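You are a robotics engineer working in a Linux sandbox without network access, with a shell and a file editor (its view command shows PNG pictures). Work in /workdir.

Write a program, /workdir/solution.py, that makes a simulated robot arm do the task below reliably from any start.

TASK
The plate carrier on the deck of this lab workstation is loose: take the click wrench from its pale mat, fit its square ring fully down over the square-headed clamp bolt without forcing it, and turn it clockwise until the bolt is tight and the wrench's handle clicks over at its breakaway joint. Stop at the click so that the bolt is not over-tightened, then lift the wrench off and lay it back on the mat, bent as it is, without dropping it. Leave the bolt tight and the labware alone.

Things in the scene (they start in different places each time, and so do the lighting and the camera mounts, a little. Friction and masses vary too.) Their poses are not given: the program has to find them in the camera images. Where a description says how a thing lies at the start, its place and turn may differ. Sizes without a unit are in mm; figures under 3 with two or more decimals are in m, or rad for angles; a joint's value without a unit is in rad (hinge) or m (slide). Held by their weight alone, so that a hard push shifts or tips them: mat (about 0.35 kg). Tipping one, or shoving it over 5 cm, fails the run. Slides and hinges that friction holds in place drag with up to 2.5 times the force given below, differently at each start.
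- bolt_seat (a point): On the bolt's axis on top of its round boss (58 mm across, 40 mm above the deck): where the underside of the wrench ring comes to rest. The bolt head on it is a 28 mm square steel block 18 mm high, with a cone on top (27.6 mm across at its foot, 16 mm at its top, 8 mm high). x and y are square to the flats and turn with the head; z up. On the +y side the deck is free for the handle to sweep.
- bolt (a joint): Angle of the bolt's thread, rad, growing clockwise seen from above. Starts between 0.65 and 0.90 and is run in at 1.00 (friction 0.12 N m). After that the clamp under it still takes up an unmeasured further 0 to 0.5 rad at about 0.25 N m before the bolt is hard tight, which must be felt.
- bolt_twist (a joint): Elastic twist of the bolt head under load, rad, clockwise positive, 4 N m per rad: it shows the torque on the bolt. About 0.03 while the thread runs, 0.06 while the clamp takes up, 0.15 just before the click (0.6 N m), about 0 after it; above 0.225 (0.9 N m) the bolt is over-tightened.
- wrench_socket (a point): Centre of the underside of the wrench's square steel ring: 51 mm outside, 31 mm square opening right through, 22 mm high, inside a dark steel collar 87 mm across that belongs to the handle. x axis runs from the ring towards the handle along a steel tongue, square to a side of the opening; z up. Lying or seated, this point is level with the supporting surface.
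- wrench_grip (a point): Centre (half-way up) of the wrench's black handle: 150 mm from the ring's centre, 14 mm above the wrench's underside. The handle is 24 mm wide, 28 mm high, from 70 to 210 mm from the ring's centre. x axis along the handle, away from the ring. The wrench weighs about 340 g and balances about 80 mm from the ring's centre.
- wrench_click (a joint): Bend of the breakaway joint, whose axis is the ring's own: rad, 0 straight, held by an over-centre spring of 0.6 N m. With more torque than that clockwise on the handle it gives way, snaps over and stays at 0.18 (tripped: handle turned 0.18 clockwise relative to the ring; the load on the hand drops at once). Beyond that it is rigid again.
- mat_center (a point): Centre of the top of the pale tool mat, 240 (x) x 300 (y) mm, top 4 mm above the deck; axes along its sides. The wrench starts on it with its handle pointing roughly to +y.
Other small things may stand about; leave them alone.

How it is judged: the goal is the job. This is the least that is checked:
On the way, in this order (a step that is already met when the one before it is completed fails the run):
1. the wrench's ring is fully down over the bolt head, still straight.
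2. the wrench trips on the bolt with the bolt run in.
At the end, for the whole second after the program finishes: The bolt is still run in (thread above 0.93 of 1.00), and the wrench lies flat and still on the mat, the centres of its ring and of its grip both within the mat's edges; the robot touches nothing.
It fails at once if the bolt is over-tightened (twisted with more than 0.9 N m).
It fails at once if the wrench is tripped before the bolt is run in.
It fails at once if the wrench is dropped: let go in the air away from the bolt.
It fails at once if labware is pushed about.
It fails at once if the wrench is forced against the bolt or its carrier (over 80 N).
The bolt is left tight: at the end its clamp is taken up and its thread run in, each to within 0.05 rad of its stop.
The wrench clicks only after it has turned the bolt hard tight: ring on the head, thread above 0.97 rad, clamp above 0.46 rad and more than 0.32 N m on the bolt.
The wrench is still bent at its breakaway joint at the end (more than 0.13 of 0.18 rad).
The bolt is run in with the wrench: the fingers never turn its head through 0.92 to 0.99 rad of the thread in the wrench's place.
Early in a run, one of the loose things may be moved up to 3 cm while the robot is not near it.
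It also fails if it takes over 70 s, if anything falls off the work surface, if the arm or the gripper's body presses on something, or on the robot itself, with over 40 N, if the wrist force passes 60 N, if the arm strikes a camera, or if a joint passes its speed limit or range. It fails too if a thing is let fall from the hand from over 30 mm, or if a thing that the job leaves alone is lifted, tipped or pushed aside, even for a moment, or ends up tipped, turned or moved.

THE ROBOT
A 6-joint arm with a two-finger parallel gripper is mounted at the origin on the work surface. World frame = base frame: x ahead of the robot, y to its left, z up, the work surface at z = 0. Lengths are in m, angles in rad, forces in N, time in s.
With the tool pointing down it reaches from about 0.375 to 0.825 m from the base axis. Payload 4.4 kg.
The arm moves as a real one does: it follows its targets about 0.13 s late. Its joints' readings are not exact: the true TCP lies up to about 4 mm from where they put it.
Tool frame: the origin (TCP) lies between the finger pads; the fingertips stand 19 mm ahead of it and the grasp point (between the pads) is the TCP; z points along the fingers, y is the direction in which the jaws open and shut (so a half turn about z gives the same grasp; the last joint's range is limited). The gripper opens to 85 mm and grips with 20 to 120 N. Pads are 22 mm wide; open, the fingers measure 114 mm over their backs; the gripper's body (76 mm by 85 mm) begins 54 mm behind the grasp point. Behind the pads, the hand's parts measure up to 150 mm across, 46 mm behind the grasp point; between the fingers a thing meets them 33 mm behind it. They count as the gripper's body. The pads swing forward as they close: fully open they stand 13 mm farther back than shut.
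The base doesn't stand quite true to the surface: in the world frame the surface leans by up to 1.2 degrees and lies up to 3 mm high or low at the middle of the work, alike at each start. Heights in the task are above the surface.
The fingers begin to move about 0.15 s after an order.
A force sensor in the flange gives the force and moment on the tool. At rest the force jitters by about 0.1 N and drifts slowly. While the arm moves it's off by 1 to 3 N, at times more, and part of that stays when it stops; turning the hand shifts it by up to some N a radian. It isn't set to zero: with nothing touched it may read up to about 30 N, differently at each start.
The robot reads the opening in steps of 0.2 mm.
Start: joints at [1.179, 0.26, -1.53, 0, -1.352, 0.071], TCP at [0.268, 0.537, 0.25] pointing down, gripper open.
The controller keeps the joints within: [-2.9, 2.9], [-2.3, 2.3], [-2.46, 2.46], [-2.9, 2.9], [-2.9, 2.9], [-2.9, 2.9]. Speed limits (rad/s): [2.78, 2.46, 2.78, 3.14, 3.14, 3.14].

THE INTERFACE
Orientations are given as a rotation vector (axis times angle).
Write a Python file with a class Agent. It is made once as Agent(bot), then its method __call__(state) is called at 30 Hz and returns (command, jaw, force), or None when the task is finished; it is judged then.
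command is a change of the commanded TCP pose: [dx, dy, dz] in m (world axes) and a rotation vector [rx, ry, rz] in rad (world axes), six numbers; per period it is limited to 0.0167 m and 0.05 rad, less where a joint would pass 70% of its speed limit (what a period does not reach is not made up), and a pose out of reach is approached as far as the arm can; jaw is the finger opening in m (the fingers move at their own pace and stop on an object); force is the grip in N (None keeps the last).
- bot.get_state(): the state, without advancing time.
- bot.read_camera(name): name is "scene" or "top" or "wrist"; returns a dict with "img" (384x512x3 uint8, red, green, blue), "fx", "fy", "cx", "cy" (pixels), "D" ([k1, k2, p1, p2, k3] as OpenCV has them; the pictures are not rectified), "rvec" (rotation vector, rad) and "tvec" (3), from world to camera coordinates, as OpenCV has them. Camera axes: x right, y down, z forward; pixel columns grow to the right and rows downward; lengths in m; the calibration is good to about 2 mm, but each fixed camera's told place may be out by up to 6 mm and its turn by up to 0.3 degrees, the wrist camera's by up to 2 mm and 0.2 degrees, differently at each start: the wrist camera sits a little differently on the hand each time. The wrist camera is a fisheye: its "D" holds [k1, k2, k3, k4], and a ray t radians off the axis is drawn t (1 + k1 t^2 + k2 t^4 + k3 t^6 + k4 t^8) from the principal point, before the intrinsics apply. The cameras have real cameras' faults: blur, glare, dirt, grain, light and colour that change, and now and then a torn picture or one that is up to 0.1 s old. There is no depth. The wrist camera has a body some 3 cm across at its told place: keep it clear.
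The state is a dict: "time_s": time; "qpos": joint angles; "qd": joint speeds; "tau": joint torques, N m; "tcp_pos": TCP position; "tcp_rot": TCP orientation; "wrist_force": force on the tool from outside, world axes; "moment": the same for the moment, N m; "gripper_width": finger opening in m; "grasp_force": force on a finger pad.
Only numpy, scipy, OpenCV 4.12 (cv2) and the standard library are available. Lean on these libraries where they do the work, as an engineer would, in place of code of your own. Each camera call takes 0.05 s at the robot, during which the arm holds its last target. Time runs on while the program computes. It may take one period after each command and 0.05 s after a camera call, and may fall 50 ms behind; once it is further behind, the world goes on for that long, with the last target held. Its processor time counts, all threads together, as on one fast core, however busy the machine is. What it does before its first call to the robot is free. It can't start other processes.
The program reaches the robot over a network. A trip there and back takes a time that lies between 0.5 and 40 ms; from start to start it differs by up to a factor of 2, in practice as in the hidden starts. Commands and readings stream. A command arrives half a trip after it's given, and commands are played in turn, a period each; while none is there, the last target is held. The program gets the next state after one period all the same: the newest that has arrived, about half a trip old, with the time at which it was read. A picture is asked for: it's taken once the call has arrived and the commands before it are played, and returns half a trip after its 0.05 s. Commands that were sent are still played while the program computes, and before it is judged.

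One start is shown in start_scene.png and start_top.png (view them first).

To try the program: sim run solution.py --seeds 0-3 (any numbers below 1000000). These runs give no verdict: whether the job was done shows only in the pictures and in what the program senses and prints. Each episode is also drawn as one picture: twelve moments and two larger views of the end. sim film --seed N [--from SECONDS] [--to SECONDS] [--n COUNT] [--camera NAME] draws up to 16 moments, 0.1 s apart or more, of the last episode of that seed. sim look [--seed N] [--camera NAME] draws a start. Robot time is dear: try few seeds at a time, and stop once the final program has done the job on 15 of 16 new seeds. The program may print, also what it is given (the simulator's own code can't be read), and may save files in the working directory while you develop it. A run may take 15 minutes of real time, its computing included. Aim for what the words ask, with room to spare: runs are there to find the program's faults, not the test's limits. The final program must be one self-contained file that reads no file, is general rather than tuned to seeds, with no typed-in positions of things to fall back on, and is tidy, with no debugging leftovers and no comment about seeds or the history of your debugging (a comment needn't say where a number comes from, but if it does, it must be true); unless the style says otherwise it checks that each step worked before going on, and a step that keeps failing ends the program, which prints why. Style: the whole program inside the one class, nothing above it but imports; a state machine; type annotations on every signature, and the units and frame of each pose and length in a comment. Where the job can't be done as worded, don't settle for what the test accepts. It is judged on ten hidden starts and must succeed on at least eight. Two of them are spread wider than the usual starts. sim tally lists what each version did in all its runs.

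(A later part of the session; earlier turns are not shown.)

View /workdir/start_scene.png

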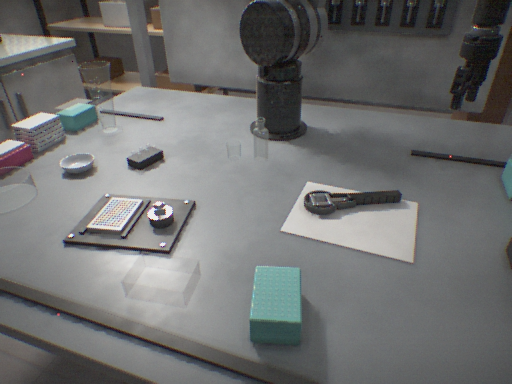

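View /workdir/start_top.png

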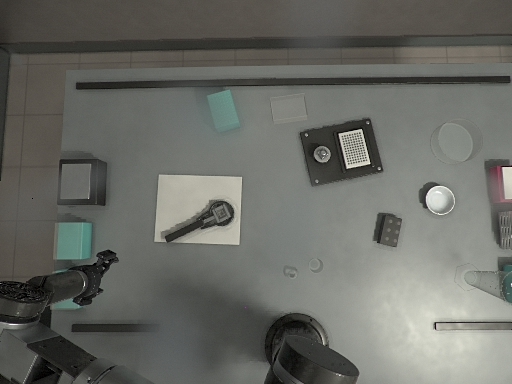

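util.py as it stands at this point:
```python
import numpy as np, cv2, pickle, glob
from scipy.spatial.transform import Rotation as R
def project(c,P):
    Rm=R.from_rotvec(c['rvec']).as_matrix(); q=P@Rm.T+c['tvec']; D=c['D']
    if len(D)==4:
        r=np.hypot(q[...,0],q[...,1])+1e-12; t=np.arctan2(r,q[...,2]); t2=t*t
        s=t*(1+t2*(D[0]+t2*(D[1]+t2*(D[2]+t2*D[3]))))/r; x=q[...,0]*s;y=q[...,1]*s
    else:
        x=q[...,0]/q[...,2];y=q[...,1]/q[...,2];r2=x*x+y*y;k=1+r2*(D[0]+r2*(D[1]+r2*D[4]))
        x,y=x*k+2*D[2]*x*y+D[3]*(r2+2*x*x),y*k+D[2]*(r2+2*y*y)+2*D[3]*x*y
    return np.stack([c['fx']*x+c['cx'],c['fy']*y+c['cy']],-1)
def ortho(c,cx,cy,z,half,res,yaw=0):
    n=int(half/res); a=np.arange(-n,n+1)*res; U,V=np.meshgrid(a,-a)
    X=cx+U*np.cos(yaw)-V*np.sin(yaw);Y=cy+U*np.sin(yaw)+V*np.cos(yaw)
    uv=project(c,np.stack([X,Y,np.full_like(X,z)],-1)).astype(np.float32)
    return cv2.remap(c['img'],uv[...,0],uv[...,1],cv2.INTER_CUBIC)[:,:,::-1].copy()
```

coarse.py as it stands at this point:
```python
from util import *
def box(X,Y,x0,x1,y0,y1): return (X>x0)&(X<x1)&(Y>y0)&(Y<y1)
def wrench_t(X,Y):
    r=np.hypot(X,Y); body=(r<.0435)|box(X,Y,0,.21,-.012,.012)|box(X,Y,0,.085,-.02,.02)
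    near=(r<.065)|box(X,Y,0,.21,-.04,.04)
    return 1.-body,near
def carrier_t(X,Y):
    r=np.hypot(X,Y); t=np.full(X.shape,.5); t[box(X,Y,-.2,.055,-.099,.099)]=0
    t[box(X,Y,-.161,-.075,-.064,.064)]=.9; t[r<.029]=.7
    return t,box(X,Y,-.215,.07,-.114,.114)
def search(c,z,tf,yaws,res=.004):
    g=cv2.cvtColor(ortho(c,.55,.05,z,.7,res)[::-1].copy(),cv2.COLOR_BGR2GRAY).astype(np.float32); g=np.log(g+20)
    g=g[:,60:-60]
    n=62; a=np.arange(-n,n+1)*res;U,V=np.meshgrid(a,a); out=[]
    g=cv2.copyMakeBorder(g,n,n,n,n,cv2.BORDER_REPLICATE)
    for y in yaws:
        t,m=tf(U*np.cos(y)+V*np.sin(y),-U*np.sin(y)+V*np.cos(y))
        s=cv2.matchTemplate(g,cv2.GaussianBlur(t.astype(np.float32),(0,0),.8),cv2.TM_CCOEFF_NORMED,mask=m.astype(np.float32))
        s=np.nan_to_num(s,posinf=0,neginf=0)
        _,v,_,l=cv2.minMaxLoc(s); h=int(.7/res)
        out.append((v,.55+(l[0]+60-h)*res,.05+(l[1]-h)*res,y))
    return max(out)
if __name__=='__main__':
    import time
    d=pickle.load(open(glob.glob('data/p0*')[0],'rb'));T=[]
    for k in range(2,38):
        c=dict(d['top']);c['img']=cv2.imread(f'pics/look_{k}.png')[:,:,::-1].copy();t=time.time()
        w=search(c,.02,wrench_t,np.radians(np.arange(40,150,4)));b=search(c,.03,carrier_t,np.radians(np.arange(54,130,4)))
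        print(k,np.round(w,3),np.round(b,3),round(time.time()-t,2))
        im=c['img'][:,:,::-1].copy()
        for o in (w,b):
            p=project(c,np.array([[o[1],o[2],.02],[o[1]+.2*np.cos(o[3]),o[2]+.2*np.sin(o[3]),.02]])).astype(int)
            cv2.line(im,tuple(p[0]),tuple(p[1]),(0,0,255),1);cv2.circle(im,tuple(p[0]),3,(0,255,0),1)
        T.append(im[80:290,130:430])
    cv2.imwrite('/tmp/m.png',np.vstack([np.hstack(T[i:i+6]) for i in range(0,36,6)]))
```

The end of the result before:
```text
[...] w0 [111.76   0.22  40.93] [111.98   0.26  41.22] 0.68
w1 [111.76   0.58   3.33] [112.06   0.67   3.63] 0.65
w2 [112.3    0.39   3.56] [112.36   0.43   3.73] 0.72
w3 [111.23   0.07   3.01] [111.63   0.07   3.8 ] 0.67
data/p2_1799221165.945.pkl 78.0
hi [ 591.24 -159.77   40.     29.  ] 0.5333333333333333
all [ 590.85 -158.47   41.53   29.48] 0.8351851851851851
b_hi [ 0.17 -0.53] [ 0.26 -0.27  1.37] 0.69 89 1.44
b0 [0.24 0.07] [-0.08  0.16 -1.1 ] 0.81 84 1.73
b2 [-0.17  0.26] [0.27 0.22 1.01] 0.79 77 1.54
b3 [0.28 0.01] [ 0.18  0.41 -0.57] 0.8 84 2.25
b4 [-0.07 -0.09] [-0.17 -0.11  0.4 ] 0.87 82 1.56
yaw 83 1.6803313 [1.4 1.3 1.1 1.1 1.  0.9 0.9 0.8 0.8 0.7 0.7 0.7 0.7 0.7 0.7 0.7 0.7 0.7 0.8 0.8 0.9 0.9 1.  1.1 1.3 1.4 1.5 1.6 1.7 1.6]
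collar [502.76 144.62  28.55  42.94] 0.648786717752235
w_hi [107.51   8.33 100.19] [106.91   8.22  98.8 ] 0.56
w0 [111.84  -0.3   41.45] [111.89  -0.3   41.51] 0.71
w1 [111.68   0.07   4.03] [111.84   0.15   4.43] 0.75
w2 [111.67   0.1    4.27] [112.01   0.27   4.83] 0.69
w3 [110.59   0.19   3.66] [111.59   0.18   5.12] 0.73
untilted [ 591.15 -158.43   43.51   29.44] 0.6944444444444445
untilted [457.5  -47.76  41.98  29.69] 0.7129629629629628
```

```bash
cd /workdir; cat > solution.py <<'E'
from collections import deque
from typing import Any, Callable, Generator, NamedTuple, Optional

import cv2
import numpy as np
from scipy.ndimage import gaussian_filter, gaussian_filter1d
from scipy.optimize import least_squares
from scipy.spatial.transform import Rotation


class Agent:
    """Tightens the carrier's clamp bolt with the click wrench and lays the wrench back.

    Lengths are in m, angles in rad, forces in N, torques in N m and times in s. Poses are in
    the world frame unless a comment says otherwise. A "heading" is the angle about world z from
    +x to the wrench's handle (ring towards grip); a clockwise turn makes it smaller. The hand
    holds the handle with tool x towards the ring, so that the wrist camera looks down on it.

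    Each state is a generator that yields one command per period and returns the next state.
    """

    class StepFailed(Exception):
        """A step's check did not pass; the message says why."""

    class View(NamedTuple):
        """A grey picture with its calibration."""

        grey: np.ndarray
        matrix: np.ndarray  # intrinsics, pixels
        distortion: np.ndarray
        rotation: np.ndarray  # world to camera
        eye: np.ndarray  # camera position, m, world

    Steps = Generator[np.ndarray, None, Any]
    Pattern = Callable[[np.ndarray, np.ndarray], tuple[np.ndarray, np.ndarray]]

    PERIOD = 1 / 30  # s
    ATTEMPTS = 3  # per state
    GIVE_UP_TIME = 58.0  # s: leaves time to lay the wrench down

    # Sizes of the things, m.
    MAT_TOP = 0.004  # above the deck
    BOSS_TOP = 0.040  # above the deck
    BOSS_RADIUS = 0.029
    HEAD_HALF = 0.014  # half across the flats
    HEAD_HEIGHT = 0.018  # above the boss
    CONE_HEIGHT = 0.026  # the cone's top above the boss
    COLLAR_RADIUS = 0.0435
    RING_HALF = 0.0255  # half across the outside
    RING_HEIGHT = 0.022  # ring and collar, above the wrench's underside
    HANDLE_WIDTH = 0.024
    HANDLE_HEIGHT = 0.028  # above the wrench's underside
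    HANDLE_END = 0.210  # from the ring's centre

    # How the wrench is held and carried, m.
    GRIP_REACH = 0.110  # TCP from the ring's centre: near the balance point, clear of the fork
    GRIP_HEIGHT = 0.024  # TCP above the wrench's underside
    TRAVEL_Z = 0.150  # TCP height between mat and bolt, world
    OPEN_JAW = 0.070

    def __init__(self, bot: Any) -> None:
        self.bot = bot
        self.state: dict[str, Any] = {}
        self.machine: Optional[Agent.Steps] = None
        self.target_pos = np.zeros(3)  # commanded TCP position, m, world
        self.target_rot = Rotation.identity()  # commanded TCP orientation, world
        self.jaw = self.OPEN_JAW  # commanded opening, m
        self.grip_force = 20.0
        self.readings: deque[np.ndarray] = deque(maxlen=8)  # force and moment, world axes
        self.load_zero = np.zeros(6)
        self.camera_mount = np.zeros(3)  # wrist camera's position, m, tool frame
        self.mat = np.zeros(3)  # centre of the mat's top, m, world
        self.mat_heading = 0.0  # of its long side
        self.ring = np.zeros(3)  # centre of the ring's underside on the mat, m, world
        self.wrench_heading = 0.0
        self.seat = np.zeros(3)  # centre of the boss's top, m, world
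        self.carrier_heading = 0.0  # from the well plate towards the bolt
        self.heading = 0.0  # heading at which the ring fits the head, then of the turn
        self.socket = np.array([self.GRIP_REACH, 0.0, self.GRIP_HEIGHT])  # ring, m, tool frame
        self.holding = False
        self.on_bolt = False
        self.failure: Optional[str] = None

    def __call__(self, state: dict[str, Any]) -> Optional[tuple[np.ndarray, float, float]]:
        self.state = state
        self.readings.append(np.r_[state["wrist_force"], state["moment"]])
        if self.machine is None:
            self.target_pos, self.target_rot = self.tcp()
            self.machine = self.run()
        command = next(self.machine, None)
        return None if command is None else (command, self.jaw, self.grip_force)

    # ------------------------------------------------------------------ state machine

    def run(self) -> Steps:
        """Runs the states. One that fails is tried again; one that keeps failing ends the job."""
        states = {
            "locate": self.locate,
            "survey_bolt": self.survey_bolt,
            "survey_wrench": self.survey_wrench,
            "grasp": self.grasp,
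            "fit": self.fit,
            "tighten": self.tighten,
            "lift_off": self.lift_off,
            "lay_down": self.lay_down,
            "release": self.release,
        }
        retry_from = {"grasp": "survey_wrench"}
        put_away = ("lift_off", "lay_down", "release")
        failures = dict.fromkeys(states, 0)
        name = "locate"
        while name != "done":
            try:
                name = yield from states[name]()
            except self.StepFailed as error:
                print(f"{name}: {error}")
                failures[name] += 1
                late = self.state["time_s"] > self.GIVE_UP_TIME and name not in put_away
                if failures[name] < self.ATTEMPTS and not late:
                    name = retry_from.get(name, name)
                    continue
                self.failure = self.failure or f"{name} failed: {error}"
                name = "lift_off" if self.holding and name not in put_away else "done"
        print(f"Gave up, {self.failure}" if self.failure else "Bolt tight, wrench back on its mat.")

    def locate(self) -> Steps:
        """Finds mat, wrench and carrier roughly, anywhere within reach, in the top camera."""
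        yield from self.wait(0.1)
        view = self.look("top")
        middle, span = np.array([0.55, 0.0]), 0.42  # the arm's working area, m, world
        headings = np.radians(np.arange(55, 126, 5))
        self.mat, self.mat_heading = self.match(
            view, "mat", self.mat_pattern, np.r_[middle, self.MAT_TOP], span, headings, 0.005)
        self.seat, self.carrier_heading = self.match(
            view, "carrier", self.carrier_pattern, np.r_[middle, self.BOSS_TOP], span, headings,
            0.005)
        self.ring, self.wrench_heading = self.match(
            view, "wrench", self.wrench_pattern, self.mat + [0, 0, self.RING_HEIGHT], 0.16,
            np.radians(np.arange(30, 151, 4)), 0.004)
        self.ring[2] = self.MAT_TOP
        pos, rot = self.tcp()
        self.camera_mount = rot.inv().apply(self.look("wrist", 1).eye - pos)
        return "survey_bolt"

    def survey_bolt(self) -> Steps:
        """Measures the boss's centre and the square head's turn with the wrist camera."""
        # Tilting the hand brings the camera close to the bolt with the fingers still high.
        tilted = self.hand(np.pi / 2, np.radians(30))
        mount = tilted.apply(self.camera_mount)
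        yield from self.move(self.seat + [0, -0.02, 0.19] - mount, tilted, 0.4)
        yield from self.wait(0.3)
        self.seat, self.carrier_heading = self.match(
            self.look("wrist"), "carrier", self.carrier_pattern, self.seat, 0.06,
            self.carrier_heading + np.radians(np.arange(-10, 11, 2)), 0.002)

        views = []
        for offset in ((0, 0), (0.045, -0.005), (0, -0.045), (-0.04, -0.005)):  # camera, m, world
            yield from self.move(self.seat + [*offset, 0.095] - mount, tilted, 0.15)
            yield from self.wait(0.35)
            views.append(self.look("wrist"))
        self.seat, radius = self.fit_circle(views, "boss", self.seat, self.BOSS_RADIUS)
        turn = self.square_turn(views, self.seat + [0, 0, self.HEAD_HEIGHT], self.HEAD_HALF)
        # Of the four fitting headings, take the one whose sweep lies over the free side.
        self.heading = self.nearest_quarter(turn, self.carrier_heading + np.radians(27))

        # Seen from where the held ring will be seen, the camera's and the arm's errors are
        # the same for both, and cancel.
        level = self.hand(self.heading)
        yield from self.move(self.tcp_for(self.seat + [0, 0, 0.012], level), level, 0.15)
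        yield from self.settle()
        self.seat, _ = self.fit_circle([self.look("wrist")], "boss", self.seat, radius)
        yield from self.rise(self.TRAVEL_Z - 0.03)
        return "survey_wrench"

    def survey_wrench(self) -> Steps:
        """Measures the wrench and the mat where they lie now."""
        self.jaw = self.OPEN_JAW
        level = self.hand(self.wrench_heading)
        above = self.ring + 0.07 * self.direction(self.wrench_heading)
        yield from self.move(np.r_[above[:2], self.TRAVEL_Z], level, 0.3)
        yield from self.wait(0.45)
        high = self.look("wrist")
        top = self.ring + [0, 0, self.RING_HEIGHT]
        turns = np.radians(np.arange(-21, 22, 3))
        self.mat, self.mat_heading = self.match(
            high, "mat", self.mat_pattern, self.mat, 0.06, self.mat_heading + turns, 0.004)
        top, self.wrench_heading = self.match(
            high, "wrench", self.wrench_pattern, top, 0.06, self.wrench_heading + turns, 0.002)

        level = self.hand(self.wrench_heading)
        yield from self.move(self.tcp_for(top + [0, 0, 0.02], level), level, 0.12)
        yield from self.settle()
        low = self.look("wrist")
        top, _ = self.fit_circle([high, low], "collar", top, self.COLLAR_RADIUS)
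        self.ring = top - [0, 0, self.RING_HEIGHT]
        self.wrench_heading = self.handle_heading(low)
        return "grasp"

    def grasp(self) -> Steps:
        """Takes the handle, lifts it and measures where the ring is in the hand."""
        level = self.hand(self.wrench_heading)
        self.socket = np.array([self.GRIP_REACH, 0.0, self.GRIP_HEIGHT])
        self.jaw, self.grip_force = 0.045, 20.0
        self.tare()
        clear = yield from self.move(self.tcp_for(self.ring, level), level, 0.04, force_limit=10)
        if not clear:
            yield from self.rise(self.TRAVEL_Z)
            raise self.StepFailed("the fingers met something on the way down")
        yield from self.settle()
        self.tare()

        # The pads swing forward as they squeeze, so the full grip waits until the wrench is
        # off the mat.
        for self.jaw in np.linspace(self.jaw, 0.018, 20):
            yield from self.wait(self.PERIOD)
        self.jaw, self.grip_force = 0.0, 35.0
        yield from self.wait(0.4)
        if abs(self.state["gripper_width"] - self.HANDLE_WIDTH) > 0.004:
            self.jaw = self.OPEN_JAW
            yield from self.wait(0.6)
            yield from self.rise(self.TRAVEL_Z)
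            raise self.StepFailed("the fingers did not close on the handle")
        self.holding = True
        pos, rot = self.tcp()
        self.socket = rot.inv().apply(self.ring - pos)
        yield from self.move(self.target_pos + [0, 0, 0.006], level, 0.03)
        self.grip_force = 120.0
        yield from self.move(self.target_pos + [0, 0, 0.024], level, 0.05)
        yield from self.settle()

        view = self.look("wrist")
        top, _ = self.fit_circle(
            [view], "collar", self.held_ring() + [0, 0, self.RING_HEIGHT], self.COLLAR_RADIUS)
        pos, rot = self.tcp()
        self.socket = rot.inv().apply(top - [0, 0, self.RING_HEIGHT] - pos)
        return "fit"

    def fit(self) -> Steps:
        """Lowers the ring over the head until it rests on the boss."""
        level = self.hand(self.heading)
        yield from self.rise(self.TRAVEL_Z - 0.02)
        yield from self.move(self.tcp_for(self.seat + [0, 0, 0.06], level), level, 0.25)
        yield from self.move(self.tcp_for(self.seat + [0, 0, 0.036], level), level, 0.04)
        yield from self.settle()
        self.tare()
        self.on_bolt = True
        aim = self.seat + [0, 0, 0.036]
        while aim[2] > self.seat[2] - 0.008:
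            if self.load()[2] > 2.5:
                break
            aim[2] -= 0.008 * self.PERIOD
            yield self.step(self.tcp_for(aim, level), level)
        yield from self.wait(0.3)
        height = self.held_ring()[2] - self.seat[2]
        if height > 0.004:
            raise self.StepFailed(f"the ring stopped {height * 1000:.0f} mm above the boss")
        self.seat[2] = self.held_ring()[2]
        return "tighten"

    def tighten(self) -> Steps:
        """Turns clockwise until the load drops at the click, and checks that the wrench is bent."""
        peak, start, rate = 0.0, self.heading, 0.0
        centre = self.seat + [0, 0, 0.001]
        while start - self.heading < 1.5:
            torque = self.bolt_torque()
            peak = max(peak, torque)
            if torque > 0.78 or (peak > 0.42 and torque < peak - 0.28):
                break
            if np.linalg.norm(self.load()[:3]) > 35:
                break
            rate = min(rate + 0.02, 0.2 if peak < 0.4 else 0.1)
            self.heading -= rate * self.PERIOD
            level = self.hand(self.heading)
            yield self.step(self.tcp_for(centre, level), level)
        yield from self.wait(0.5)
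        self.look("wrist")
        return "lift_off"

    def lift_off(self) -> Steps:
        """Eases the ring off the head's flats and lifts it straight up."""
        if self.on_bolt:
            self.heading += 0.06
            level = self.hand(self.heading)
            yield from self.move(self.tcp_for(self.seat + [0, 0, 0.002], level), level, 0.015)
            clear = yield from self.move(
                self.tcp_for(self.seat + [0, 0, 0.036], level), level, 0.02, force_limit=20)
            if not clear:
                raise self.StepFailed("the ring sticks on the head")
            self.on_bolt = False
        yield from self.rise(self.TRAVEL_Z - 0.02)
        return "lay_down"

    def lay_down(self) -> Steps:
        """Lowers the wrench along the middle of the mat until the mat carries it."""
        level = self.hand(self.mat_heading)
        middle = (self.HANDLE_END - self.COLLAR_RADIUS) / 2  # from the ring's centre, m
        aim = self.mat - middle * self.direction(self.mat_heading)
        aim[2] = self.ring[2] + 0.08
        yield from self.move(self.tcp_for(aim, level), level, 0.25)
        aim[2] = self.ring[2] + 0.012
        yield from self.move(self.tcp_for(aim, level), level, 0.08)
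        yield from self.wait(0.4)
        self.tare()
        self.grip_force = 35.0
        while self.load()[2] < 2.5:
            if aim[2] < self.ring[2] - 0.012:
                raise self.StepFailed("the wrench did not meet the mat")
            aim[2] -= 0.005 * self.PERIOD
            yield self.step(self.tcp_for(aim, level), level)
        return "release"

    def release(self) -> Steps:
        """Lets go, backs away and checks that the wrench lies on the mat."""
        self.grip_force = 20.0
        yield from self.wait(0.2)
        self.jaw = 0.055
        yield from self.wait(0.6)
        self.holding = False
        yield from self.rise(self.TRAVEL_Z)
        yield from self.wait(0.4)
        self.look("wrist")
        return "done"

    # ------------------------------------------------------------------ motion

    @staticmethod
    def direction(heading: float) -> np.ndarray:
        return np.array([np.cos(heading), np.sin(heading), 0.0])

    @staticmethod
    def nearest_quarter(angle: float, near: float) -> float:
        """The angle nearest `near` that differs from `angle` by whole quarter turns."""
        return near + (angle - near + np.pi / 4) % (np.pi / 2) - np.pi / 4

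    @staticmethod
    def hand(heading: float, tilt: float = 0.0) -> Rotation:
        """Tool orientation (world) for a heading: pointing down, or tilted camera side down."""
        return Rotation.from_euler("ZYX", [heading - np.pi, tilt, np.pi])

    def tcp(self) -> tuple[np.ndarray, Rotation]:
        """Measured TCP position (m) and orientation, world."""
        return np.array(self.state["tcp_pos"]), Rotation.from_rotvec(self.state["tcp_rot"])

    def tcp_for(self, ring: np.ndarray, rot: Rotation) -> np.ndarray:
        """TCP position that puts the held ring's underside at `ring`; both m, world."""
        return ring - rot.apply(self.socket)

    def held_ring(self) -> np.ndarray:
        """Centre of the held ring's underside, m, world."""
        pos, rot = self.tcp()
        return pos + rot.apply(self.socket)

    def step(self, pos: np.ndarray, rot: Rotation) -> np.ndarray:
        """The command that takes the target to a nearby TCP pose (m, world)."""
        command = np.r_[pos - self.target_pos, (rot * self.target_rot.inv()).as_rotvec()]
        self.target_pos, self.target_rot = np.array(pos), rot
        return command

    def move(self, pos: np.ndarray, rot: Rotation, speed: float,
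             force_limit: float = np.inf) -> Steps:
        """Eases to a TCP pose (m, world) at up to `speed` m/s; False if the load stopped it."""
        start_pos, start_rot = self.target_pos, self.target_rot
        turn = (rot * start_rot.inv()).as_rotvec()
        duration = 1.5 * max(np.linalg.norm(pos - start_pos) / speed, np.linalg.norm(turn), 0.25)
        for t in np.linspace(0, 1, int(duration / self.PERIOD) + 2)[1:]:
            if np.linalg.norm(self.load()[:3]) > force_limit:
                return False
            share = t * t * (3 - 2 * t)
            yield self.step(start_pos + share * (pos - start_pos),
                            Rotation.from_rotvec(share * turn) * start_rot)
        return True

    def rise(self, height: float) -> Steps:
        """Goes straight up until the TCP is at least at `height` (m, world)."""
        if self.target_pos[2] < height:
            yield from self.move(np.r_[self.target_pos[:2], height], self.target_rot, 0.2)

    def wait(self, duration: float) -> Steps:
        for _ in range(round(duration / self.PERIOD)):
            yield np.zeros(6)

    def settle(self) -> Steps:
        """Waits until the TCP has stood still for a moment, at most 1.3 s."""
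        yield from self.wait(0.2)
        trail: deque[np.ndarray] = deque(maxlen=6)
        for _ in range(33):
            trail.append(self.tcp()[0])
            still = len(trail) == trail.maxlen and np.ptp(trail, axis=0).max() < 0.0002
            if still and np.linalg.norm(trail[-1] - self.target_pos) < 0.001:
                return
            yield np.zeros(6)

    # ------------------------------------------------------------------ force

    def tare(self) -> None:
        self.load_zero = np.mean(self.readings, axis=0)

    def load(self) -> np.ndarray:
        """Force and moment on the flange since the last tare, smoothed; world axes."""
        return np.mean(list(self.readings)[-3:], axis=0) - self.load_zero

    def bolt_torque(self) -> float:
        """Clockwise torque that the hand puts about the ring's axis."""
        load = self.load()
        lever = self.tcp()[0] - self.held_ring()  # m, world
        return float(load[5] + np.cross(lever, load[:3])[2])

    # ------------------------------------------------------------------ vision

    def look(self, camera: str, count: int = 3) -> View:
        """The median of a few pictures, which rids them of grain and tears."""
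        shots = [self.bot.read_camera(camera) for _ in range(count)]
        grey = np.median([cv2.cvtColor(s["img"], cv2.COLOR_RGB2GRAY) for s in shots], axis=0)
        shot = shots[count // 2]
        matrix = np.array([[shot["fx"], 0, shot["cx"]], [0, shot["fy"], shot["cy"]], [0, 0, 1]])
        rotation = Rotation.from_rotvec(shot["rvec"]).as_matrix()
        return self.View(grey.astype(np.float32), matrix, np.asarray(shot["D"], float), rotation,
                         -rotation.T @ shot["tvec"])

    def rectify(self, view: View, centre: np.ndarray, half: int, pixel: float,
                heading: float = 0.0) -> np.ndarray:
        """The level plane through `centre` (m, world) as seen in a view.

        The result has `half` pixels of `pixel` m to each side of the centre; its columns run
        along `heading` and its rows a quarter turn anticlockwise from that.
        """
        along, across = pixel * self.direction(heading), pixel * self.direction(heading + np.pi / 2)
        corner = centre - half * (along + across) - view.eye
        to_pixels = np.linalg.inv(view.rotation @ np.column_stack([along, across, corner]))
        model = cv2.fisheye if len(view.distortion) == 4 else cv2
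        maps = model.initUndistortRectifyMap(view.matrix, view.distortion, to_pixels, np.eye(3),
                                             (2 * half + 1, 2 * half + 1), cv2.CV_32FC1)
        return cv2.remap(view.grey, *maps, cv2.INTER_CUBIC, borderMode=cv2.BORDER_REPLICATE)

    # A pattern gives brightness (0 to 1) and a mask at points (x, y): m, in the thing's own
    # frame, x along its heading.

    @staticmethod
    def mat_pattern(x: np.ndarray, y: np.ndarray) -> tuple[np.ndarray, np.ndarray]:
        outside = np.maximum(abs(x) - 0.150, abs(y) - 0.120)
        return 1.0 * (outside < 0), abs(outside) < 0.02

    def wrench_pattern(self, x: np.ndarray, y: np.ndarray) -> tuple[np.ndarray, np.ndarray]:
        collar = np.hypot(x, y) - self.COLLAR_RADIUS
        fork = np.maximum(abs(x - 0.043) - 0.043, abs(y) - 0.022)
        handle = np.maximum(abs(x - 0.1) - 0.1, abs(y) - self.HANDLE_WIDTH / 2)
        outside = np.minimum.reduce([collar, fork, handle])
        return 1.0 * (outside > 0), (outside < 0.02) & (collar > -0.012) & (x < 0.18)

    def carrier_pattern(self, x: np.ndarray, y: np.ndarray) -> tuple[np.ndarray, np.ndarray]:
        outside = np.maximum(abs(x + 0.073) - 0.127, abs(y) - 0.099)
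        well_plate = np.maximum(abs(x + 0.118) - 0.043, abs(y) - 0.064) < 0
        boss = np.hypot(x, y) < self.BOSS_RADIUS
        return np.select([boss, well_plate, outside > 0], [0.7, 0.9, 0.5], 0.0), outside < 0.015

    def match(self, view: View, name: str, pattern: Pattern, centre: np.ndarray, span: float,
              headings: np.ndarray, pixel: float) -> tuple[np.ndarray, float]:
        """Position (m, world) and heading at which a pattern fits best, within `span` m."""
        half, reach = round(0.24 / pixel), round(span / pixel)
        image = np.log(np.maximum(self.rectify(view, centre, half + reach, pixel), 0) + 15)
        x, y = np.meshgrid(*[np.arange(-half, half + 1) * pixel] * 2)
        fits = []
        for heading in headings:
            cos, sin = np.cos(heading), np.sin(heading)
            shade, mask = pattern(cos * x + sin * y, cos * y - sin * x)
            scores = cv2.matchTemplate(image, cv2.GaussianBlur(np.float32(shade), (0, 0), 0.8),
                                       cv2.TM_CCOEFF_NORMED, mask=np.float32(mask))
            _, score, _, place = cv2.minMaxLoc(np.nan_to_num(scores, posinf=0, neginf=0))
            fits.append((score, place, heading))
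        score, place, heading = max(fits)
        if score < 0.4:
            raise self.StepFailed(f"the {name} is not to be seen (match {score:.2f})")
        return centre + np.r_[(np.array(place) - reach) * pixel, 0.0], heading

    def rim_rays(self, view: View, centre: np.ndarray, radius: float, span: float,
                 outward: int, angles: np.ndarray) -> np.ndarray:
        """Rays (m, world) from the camera to a round edge sought within `span` m of a circle.

        `outward` is +1 if the picture gets brighter outside the edge, and -1 if darker.
        """
        pixel = 0.0002
        radii = np.arange(radius - span, radius + span, pixel)
        half = round(radii[-1] / pixel) + 2
        spokes = np.column_stack([np.cos(angles), np.sin(angles), np.zeros_like(angles)])
        grid = np.float32(half + spokes[:, None, :2] * radii[None, :, None] / pixel)
        profiles = cv2.remap(self.rectify(view, centre, half, pixel), grid, None, cv2.INTER_LINEAR)
        slope = outward * gaussian_filter(profiles, (0.6, 3), order=(0, 1), mode="nearest")
        best, strength = slope.argmax(axis=1), slope.max(axis=1)
        good = (best > 2) & (best < len(radii) - 3) & (strength > 0.3 * np.median(strength))
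        return (centre + spokes * radii[best, None] - view.eye)[good]

    def fit_circle(self, views: list[View], name: str, centre: np.ndarray,
                   radius: float) -> tuple[np.ndarray, float]:
        """Centre (m, world) and radius (m) of the boss's or the collar's top edge.

        Several views give height and radius as well; with one, the height is kept.
        """
        if name == "boss":
            outward, angles = -1, np.radians(np.arange(0, 360, 4))
        else:
            outward, angles = 1, self.wrench_heading + np.radians(np.arange(50, 311, 3))
        circle = np.r_[centre, radius]
        free = [0, 1, 2, 3] if len(views) > 1 else [0, 1]

        def misfit(values: np.ndarray, eyes: np.ndarray, rays: np.ndarray) -> np.ndarray:
            trial = circle.copy()
            trial[free] = values
            points = eyes + rays * ((trial[2] - eyes[:, 2]) / rays[:, 2])[:, None]
            return (np.linalg.norm(points[:, :2] - trial[:2], axis=1) - trial[3]) * 1000

        for span in (0.008, 0.004, 0.003):
            found = [self.rim_rays(v, circle[:3], circle[3], span, outward, angles) for v in views]
            eyes = np.repeat([v.eye for v in views], [len(rays) for rays in found], axis=0)
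            if len(eyes) < 20:
                raise self.StepFailed(f"the {name}'s edge is not to be seen")
            result = least_squares(misfit, circle[free], args=(eyes, np.vstack(found)),
                                   loss="cauchy", f_scale=0.3, x_scale=0.001)
            circle[free] = result.x
        support = np.sum(abs(result.fun) < 0.8) / (len(angles) * len(views))
        if support < 0.3 or abs(circle[3] - radius) > 0.003 or abs(circle[2] - centre[2]) > 0.015:
            raise self.StepFailed(f"the {name}'s edge does not fit its circle")
        return circle[:3], circle[3]

    def handle_heading(self, view: View) -> float:
        """Heading of the dark handle, from its two edges, as the wrench lies on the mat."""
        pixel, half = 0.0005, 340
        centre = self.ring + [0, 0, self.HANDLE_HEIGHT]
        image = self.rectify(view, centre, half, pixel, self.wrench_heading)
        slope = gaussian_filter(np.log(np.maximum(image, 0) + 15), 2, order=(1, 0))
        columns = np.arange(round(0.1 / pixel), half)
        edge = round(self.HANDLE_WIDTH / 2 / pixel)
        turns = np.radians(np.arange(-6, 6.1, 0.2))
        rows = half + np.round(np.outer(turns, columns)).astype(int)
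        contrast = slope[rows + edge, half + columns] - slope[rows - edge, half + columns]
        return self.wrench_heading + turns[contrast.mean(axis=1).argmax()]

    def square_turn(self, views: list[View], centre: np.ndarray, half_width: float) -> float:
        """Turn, within a quarter, of a level square about `centre` (m, world), from its edges."""
        pixel, half = 0.0004, round(2 * half_width / 0.0004)
        angles = np.radians(np.arange(360))[:, None, None]
        out = (half_width + np.arange(-0.005, 0.005, pixel))[None, :, None] / pixel
        along = np.linspace(-0.82, 0.82, 16)[None, None, :] * half_width / pixel
        maps = [np.float32(half + m).reshape(360, -1) for m in (
            out * np.cos(angles) - along * np.sin(angles),
            out * np.sin(angles) + along * np.cos(angles))]
        total = np.zeros(90)
        for view in views:
            strips = cv2.remap(self.rectify(view, centre, half, pixel), *maps, cv2.INTER_LINEAR)
            slope = gaussian_filter1d(strips.reshape(360, -1, 16), 1.2, axis=1, order=1)[:, 5:-5]
            slope = np.sign(slope) * np.sqrt(abs(slope))
            energy = (slope.mean(axis=2) ** 2).mean(axis=1).reshape(4, 90).sum(axis=0)
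            total += energy / energy.mean()
        return float(np.radians(total.argmax()))
E
cat > devtail.py <<'E'

import pickle as _pk, time as _t
_Base=Agent
class Agent(_Base):
    def __init__(s,bot):
        super().__init__(bot); s._log=[]; s._views=[]; s._name=''
        for n in ['locate','survey_bolt','survey_wrench','grasp','fit','tighten','lift_off','lay_down','release']:
            setattr(s,n,s._wrap(n,getattr(s,n)))
    def _wrap(s,n,f):
        def g():
            s._name=n; print(f"[{s.state['time_s']:.1f}]{n}",end=' '); return (yield from f())
        return g
    def look(s,cam,count=3):
        v=super().look(cam,count); s._views.append(dict(name=s._name,cam=cam,v=tuple(x.astype(np.uint8) if i==0 else x for i,x in enumerate(v)),st=s.state,seat=s.seat.copy(),ring=s.ring.copy(),socket=s.socket.copy(),heading=s.heading,wh=s.wrench_heading,ch=s.carrier_heading,mat=s.mat.copy(),mh=s.mat_heading)); return v
    def __call__(s,st):
        try: r=super().__call__(st)
        except Exception:
            import traceback; print(traceback.format_exc()); r=None
        s._log.append(dict(st,name=s._name,cp=s.target_pos.copy(),cr=s.target_rot.as_rotvec(),load=s.readings[-1]-s.load_zero,tq=s.bolt_torque(),ring=s.held_ring(),seat=s.seat.copy(),socket=s.socket.copy(),heading=s.heading,gf=s.grip_force))
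        if r is None:
            fn=f"data/r_{int(_t.time())%100000}_{s.seat[0]*1000:.0f}_{s.seat[1]*1000:.0f}.pkl"; _pk.dump((s._log,s._views),open(fn,'wb')); print(fn)
        return r
E
cat > off.py <<'E'
from util import *
from solution import Agent
import time
np.set_printoptions(suppress=True,precision=1,linewidth=200)
class B:
    def __init__(s,cs): s.cs=cs;s.i=-1
    def read_camera(s,n): s.i+=1; return s.cs[s.i%len(s.cs)]
A=Agent(None)
def V(cs): A.bot=B(cs); return A.look('x')
if __name__=='__main__':
  for f in sorted(glob.glob('data/p2*')):
    log,sh=pickle.load(open(f,'rb'));S={}
    for t,c,_ in sh:S.setdefault(t,[]).append(c)
    A.bot=B(S['top']);A.state=log[0];t=time.process_time()
    list(A.locate());print(A.mat*1000,np.degrees(A.mat_heading),A.seat*1000,np.degrees(A.carrier_heading),A.ring*1000,np.degrees(A.wrench_heading),time.process_time()-t)
    t=time.process_time();s,h=A.match(V(S['b_hi']),'c',A.carrier_pattern,A.seat,.06,A.carrier_heading+np.radians(np.arange(-10,11,2)),.002);print(s*1000,np.degrees(h),time.process_time()-t)
    vs=[V(S[t]) for t in ['b0','b2','b3','b4']];t=time.process_time()
    s,r=A.fit_circle(vs,'boss',s,.029);print(s*1000,r,np.degrees(A.square_turn(vs,s+[0,0,.018],.014)),time.process_time()-t)
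    hi=V(S['w_hi']);turns=np.radians(np.arange(-21,22,3))
    m,h=A.match(hi,'m',A.mat_pattern,A.mat,.06,A.mat_heading+turns,.004);print('mat',m*1000,np.degrees(h))
    top,A.wrench_heading=A.match(hi,'w',A.wrench_pattern,A.ring+[0,0,.022],.06,A.wrench_heading+turns,.002);print(top*1000,np.degrees(A.wrench_heading))
    top,r=A.fit_circle([hi,V(S['w0'])],'collar',top,.0435);A.ring=top-[0,0,.022];print(top*1000,r,np.degrees(A.handle_heading(V(S['w0']))),np.degrees(S['det2'][0][3]));print()
  d=pickle.load(open(glob.glob('data/p0*')[0],'rb'))
  for k in range(2,38):
    c=dict(d['top']);c['img']=cv2.imread(f'pics/look_{k}.png')[:,:,::-1].copy();A.bot=B([c]);list(A.locate());print(k,A.mat*1000,round(np.degrees(A.mat_heading)),A.seat*1000,round(np.degrees(A.carrier_heading)),A.ring*1000,round(np.degrees(A.wrench_heading)))
E
python3 off.py
```

```text
[555. 300.   4.] 95.0 [455. -35.  40.] 100.0 [579. 216.   4.] 98.0 0.34446976100000004
[457. -49.  40.] 100.0 0.10314340799999999
[457.4 -47.5  41. ] 0.029305860596095724 38.0 0.057423937000000036
mat [559. 288.   4.] 95.0
[583. 206.  26.] 98.0
[583.3 205.6  32.6] 0.04243568223415512 97.8 98.00000000000001

[565. 285.   4.] 90.0 [565. -85.  40.] 80.0 [553. 205.   4.] 98.0 0.349340317
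[541. -73.  40.] 90.0 0.10421732000000006
Traceback (most recent call last):
  File "/workdir/off.py", line 18, in <module>
    s,r=A.fit_circle(vs,'boss',s,.029);print(s*1000,r,np.degrees(A.square_turn(vs,s+[0,0,.018],.014)),time.process_time()-t)
        ~~~~~~~~~~~~^^^^^^^^^^^^^^^^^^
  File "/workdir/solution.py", line 521, in fit_circle
    raise self.StepFailed(f"the {name}'s edge does not fit its circle")
solution.Agent.StepFailed: the boss's edge does not fit its circle
```

```bash
cd /workdir; python3 - <<'E'
s=open('solution.py').read()
def rep(a,b):
    global s
    assert s.count(a)==1,a
    s=s.replace(a,b)
rep('''        self.seat, self.carrier_heading = self.match(
            self.look("wrist"), "carrier", self.carrier_pattern, self.seat, 0.06,
            self.carrier_heading + np.radians(np.arange(-10, 11, 2)), 0.002)
''','''        self.seat, _ = self.match(
            self.look("wrist"), "boss", self.boss_pattern, self.seat, 0.04, np.zeros(1), 0.002)
''')
rep('''    def match(self''','''    def boss_pattern(self, x: np.ndarray, y: np.ndarray) -> tuple[np.ndarray, np.ndarray]:
        outside = np.hypot(x, y) - self.BOSS_RADIUS
        return 1.0 * (outside < 0), outside < 0.015

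    def match(self''')
rep('''self.fit_circle(views, "boss", self.seat, self.BOSS_RADIUS)''','''self.fit_circle(views, "boss", self.seat, self.BOSS_RADIUS, 4)''')
rep('''"boss", self.seat, radius)''','''"boss", self.seat, radius, 2)''')
rep('''        top, _ = self.fit_circle([high, low], "collar", top, self.COLLAR_RADIUS)
''','''        self.wrench_views = [high, low]
        top, _ = self.fit_circle(self.wrench_views, "collar", top, self.COLLAR_RADIUS, 3)
''')
rep('''        self.wrench_heading = 0.0
''','''        self.wrench_heading = 0.0
        self.wrench_views: list[Agent.View] = []
''')
rep('''        yield from self.settle()
        self.tare()

        # The pads''','''        yield from self.settle()
        rim = np.array([0, 0, self.RING_HEIGHT])  # the collar's top from the ring's underside
        top, radius = self.fit_circle([*self.wrench_views, self.look("wrist")], "collar",
                                      self.ring + rim, self.COLLAR_RADIUS, 4)
        self.ring = top - rim

        # The pads''')
rep('''        top, _ = self.fit_circle(
            [view], "collar", self.held_ring() + [0, 0, self.RING_HEIGHT], self.COLLAR_RADIUS)
        pos, rot = self.tcp()
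        self.socket = rot.inv().apply(top - [0, 0, self.RING_HEIGHT] - pos)
''','''        top, _ = self.fit_circle([view], "collar", self.held_ring() + rim, radius, 2)
        pos, rot = self.tcp()
        self.socket = rot.inv().apply(top - rim - pos)
''')
rep('''centre: np.ndarray,
                   radius: float) -> tuple[np.ndarray, float]:''','''centre: np.ndarray, radius: float,
                   unknowns: int) -> tuple[np.ndarray, float]:''')
rep("Several views give height and radius as well; with one, the height is kept.","Of x, y, z and the radius, the first `unknowns` are fitted and the rest kept as given.")
rep("free = [0, 1, 2, 3] if len(views) > 1 else [0, 1]","free = slice(unknowns)")
rep("misfit, circle[free], args","misfit, circle[free].copy(), args")
open('solution.py','w').write(s)
s=open('off.py').read()
rep("'c',A.carrier_pattern,A.seat,.06,A.carrier_heading+np.radians(np.arange(-10,11,2))","'c',A.boss_pattern,A.seat,.04,[0]")
rep("s,.029)","s,.029,4)");rep("top,.0435)","top,.0435,3)")
open('off.py','w').write(s)
E
python3 off.py
```

```text
[555. 300.   4.] 95.0 [455. -35.  40.] 100.0 [579. 216.   4.] 98.0 0.3473279439999999
[457. -49.  40.] 0.0 0.01683391199999984
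[457.4 -47.5  41. ] 0.029305860596095724 38.0 0.05725498100000004
mat [559. 288.   4.] 95.0
[583. 206.  26.] 98.0
[583.2 204.6  28.4] 0.0435 97.6 98.00000000000001

[565. 285.   4.] 90.0 [565. -85.  40.] 80.0 [553. 205.   4.] 98.0 0.34621962399999995
[555. -95.  40.] 0.0 0.015576284999999856
[555.2 -90.   41.3] 0.02922794246435916 14.0 0.05824185300000018
mat [553. 281.   4.] 90.0
[545. 205.  26.] 98.0
[545.4 203.6  26.9] 0.0435 98.2 99.0

[410. 295.   4.] 90.0 [605. -65.  40.] 90.0 [422. 215.   4.] 106.0 0.34935015899999966
[599. -69.  40.] 0.0 0.0159137450000002
[599.3 -66.7  41.7] 0.029317251915646488 26.0 0.05977563499999983
mat [406. 295.   4.] 87.0
[420. 217.  26.] 106.0
[420.3 215.8  25.9] 0.0435 106.2 106.0

[525. 215.   4.] 95.0 [ 595. -150.   40.] 80.0 [513. 147.   4.] 114.00000000000001 0.3537145490000002
[ 591. -162.   40.] 0.0 0.016208961999999882
[ 590.9 -158.5   41.5] 0.02946252717660176 83.0 0.06212789299999999
mat [517. 215.   4.] 95.0
[503. 145.  26.] 114.00000000000001
[502.7 144.6  26.8] 0.0435 113.4 113.0

2 [560. 280.   4.] 95 [465. -45.  40.] 100 [580. 196.   4.] 98
3 [565. 280.   4.] 90 [555. -80.  40.] 80 [557. 204.   4.] 98
4 [440. 265.   4.] 85 [615. -90.  40.] 90 [452. 189.   4.] 106
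5 [585. 245.   4.] 95 [ 575. -170.   40.] 80 [601. 169.   4.] 122
6 [470. 310.   4.] 95 [555.   5.  40.] 85 [474. 230.   4.] 118
7 [480. 275.   4.] 80 [515. -10.  40.] 85 [500. 179.   4.] 102
8 [570. 170.   4.] 85 [480. -70.  40.] 80 [562.  86.   4.] 94
9 [500. 300.   4.] 85 [ 670. -135.   40.] 95 [484. 216.   4.] 106
10 [590. 160.   4.] 95 [ 530. -135.   40.] 95 [578.  72.   4.] 118
11 [495. 175.   4.] 95 [ 550. -135.   40.] 80 [499. 103.   4.] 114
12 [460. 165.   4.] 90 [ 435. -175.   40.] 80 [476.  97.   4.] 86
13 [415. 185.   4.] 80 [580. -70.  40.] 80 [415.  97.   4.] 90
14 [495. 155.   4.] 85 [ 555. -165.   40.] 85 [519.  67.   4.] 106
15 [635. 310.   4.] 95 [495. -65.  40.] 95 [619. 230.   4.] 98
16 [450. 200.   4.] 95 [ 530. -150.   40.] 80 [490. 128.   4.] 86
17 [510. 240.   4.] 85 [ 515. -190.   40.] 85 [530. 152.   4.] 110
18 [465. 280.   4.] 85 [ 595. -195.   40.] 85 [473. 188.   4.] 106
19 [590. 205.   4.] 85 [670. -50.  40.] 80 [614. 141.   4.] 110
20 [575. 260.   4.] 95 [ 540. -130.   40.] 80 [595. 180.   4.] 114
21 [575. 320.   4.] 90 [ 630. -155.   40.] 90 [575. 232.   4.] 86
22 [480. 260.   4.] 85 [505. -35.  40.] 80 [500. 192.   4.] 106
23 [610. 275.   4.] 90 [ 465. -220.   40.] 95 [598. 195.   4.] 94
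24 [445. 175.   4.] 90 [650. -95.  40.] 80 [441.  91.   4.] 90
25 [440. 300.   4.] 90 [ 480. -200.   40.] 90 [452. 236.   4.] 114
26 [600. 120.   4.] 95 [ 510. -125.   40.] 90 [652.  48.   4.] 94
27 [540. 330.   4.] 90 [505. -90.  40.] 90 [544. 270.   4.] 90
28 [405. 315.   4.] 85 [ 500. -130.   40.] 85 [393. 247.   4.] 90
29 [480. 150.   4.] 85 [ 610. -160.   40.] 80 [512.  82.   4.] 114
30 [505. 325.   4.] 95 [ 530. -225.   40.] 85 [533. 261.   4.] 110
31 [425. 190.   4.] 85 [ 585. -150.   40.] 95 [449. 122.   4.] 98
32 [370. 275.   4.] 90 [625. -75.  40.] 90 [418. 203.   4.] 98
33 [570. 280.   4.] 90 [ 560. -135.   40.] 85 [582. 200.   4.] 94
34 [545. 280.   4.] 85 [670. -50.  40.] 80 [513. 192.   4.] 78
35 [485. 220.   4.] 95 [455. -60.  40.] 95 [513. 156.   4.] 118
36 [430. 300.   4.] 95 [ 555. -200.   40.] 100 [426. 236.   4.] 90
37 [430. 355.   4.] 85 [ 655. -125.   40.] 85 [430. 279.   4.] 86
```

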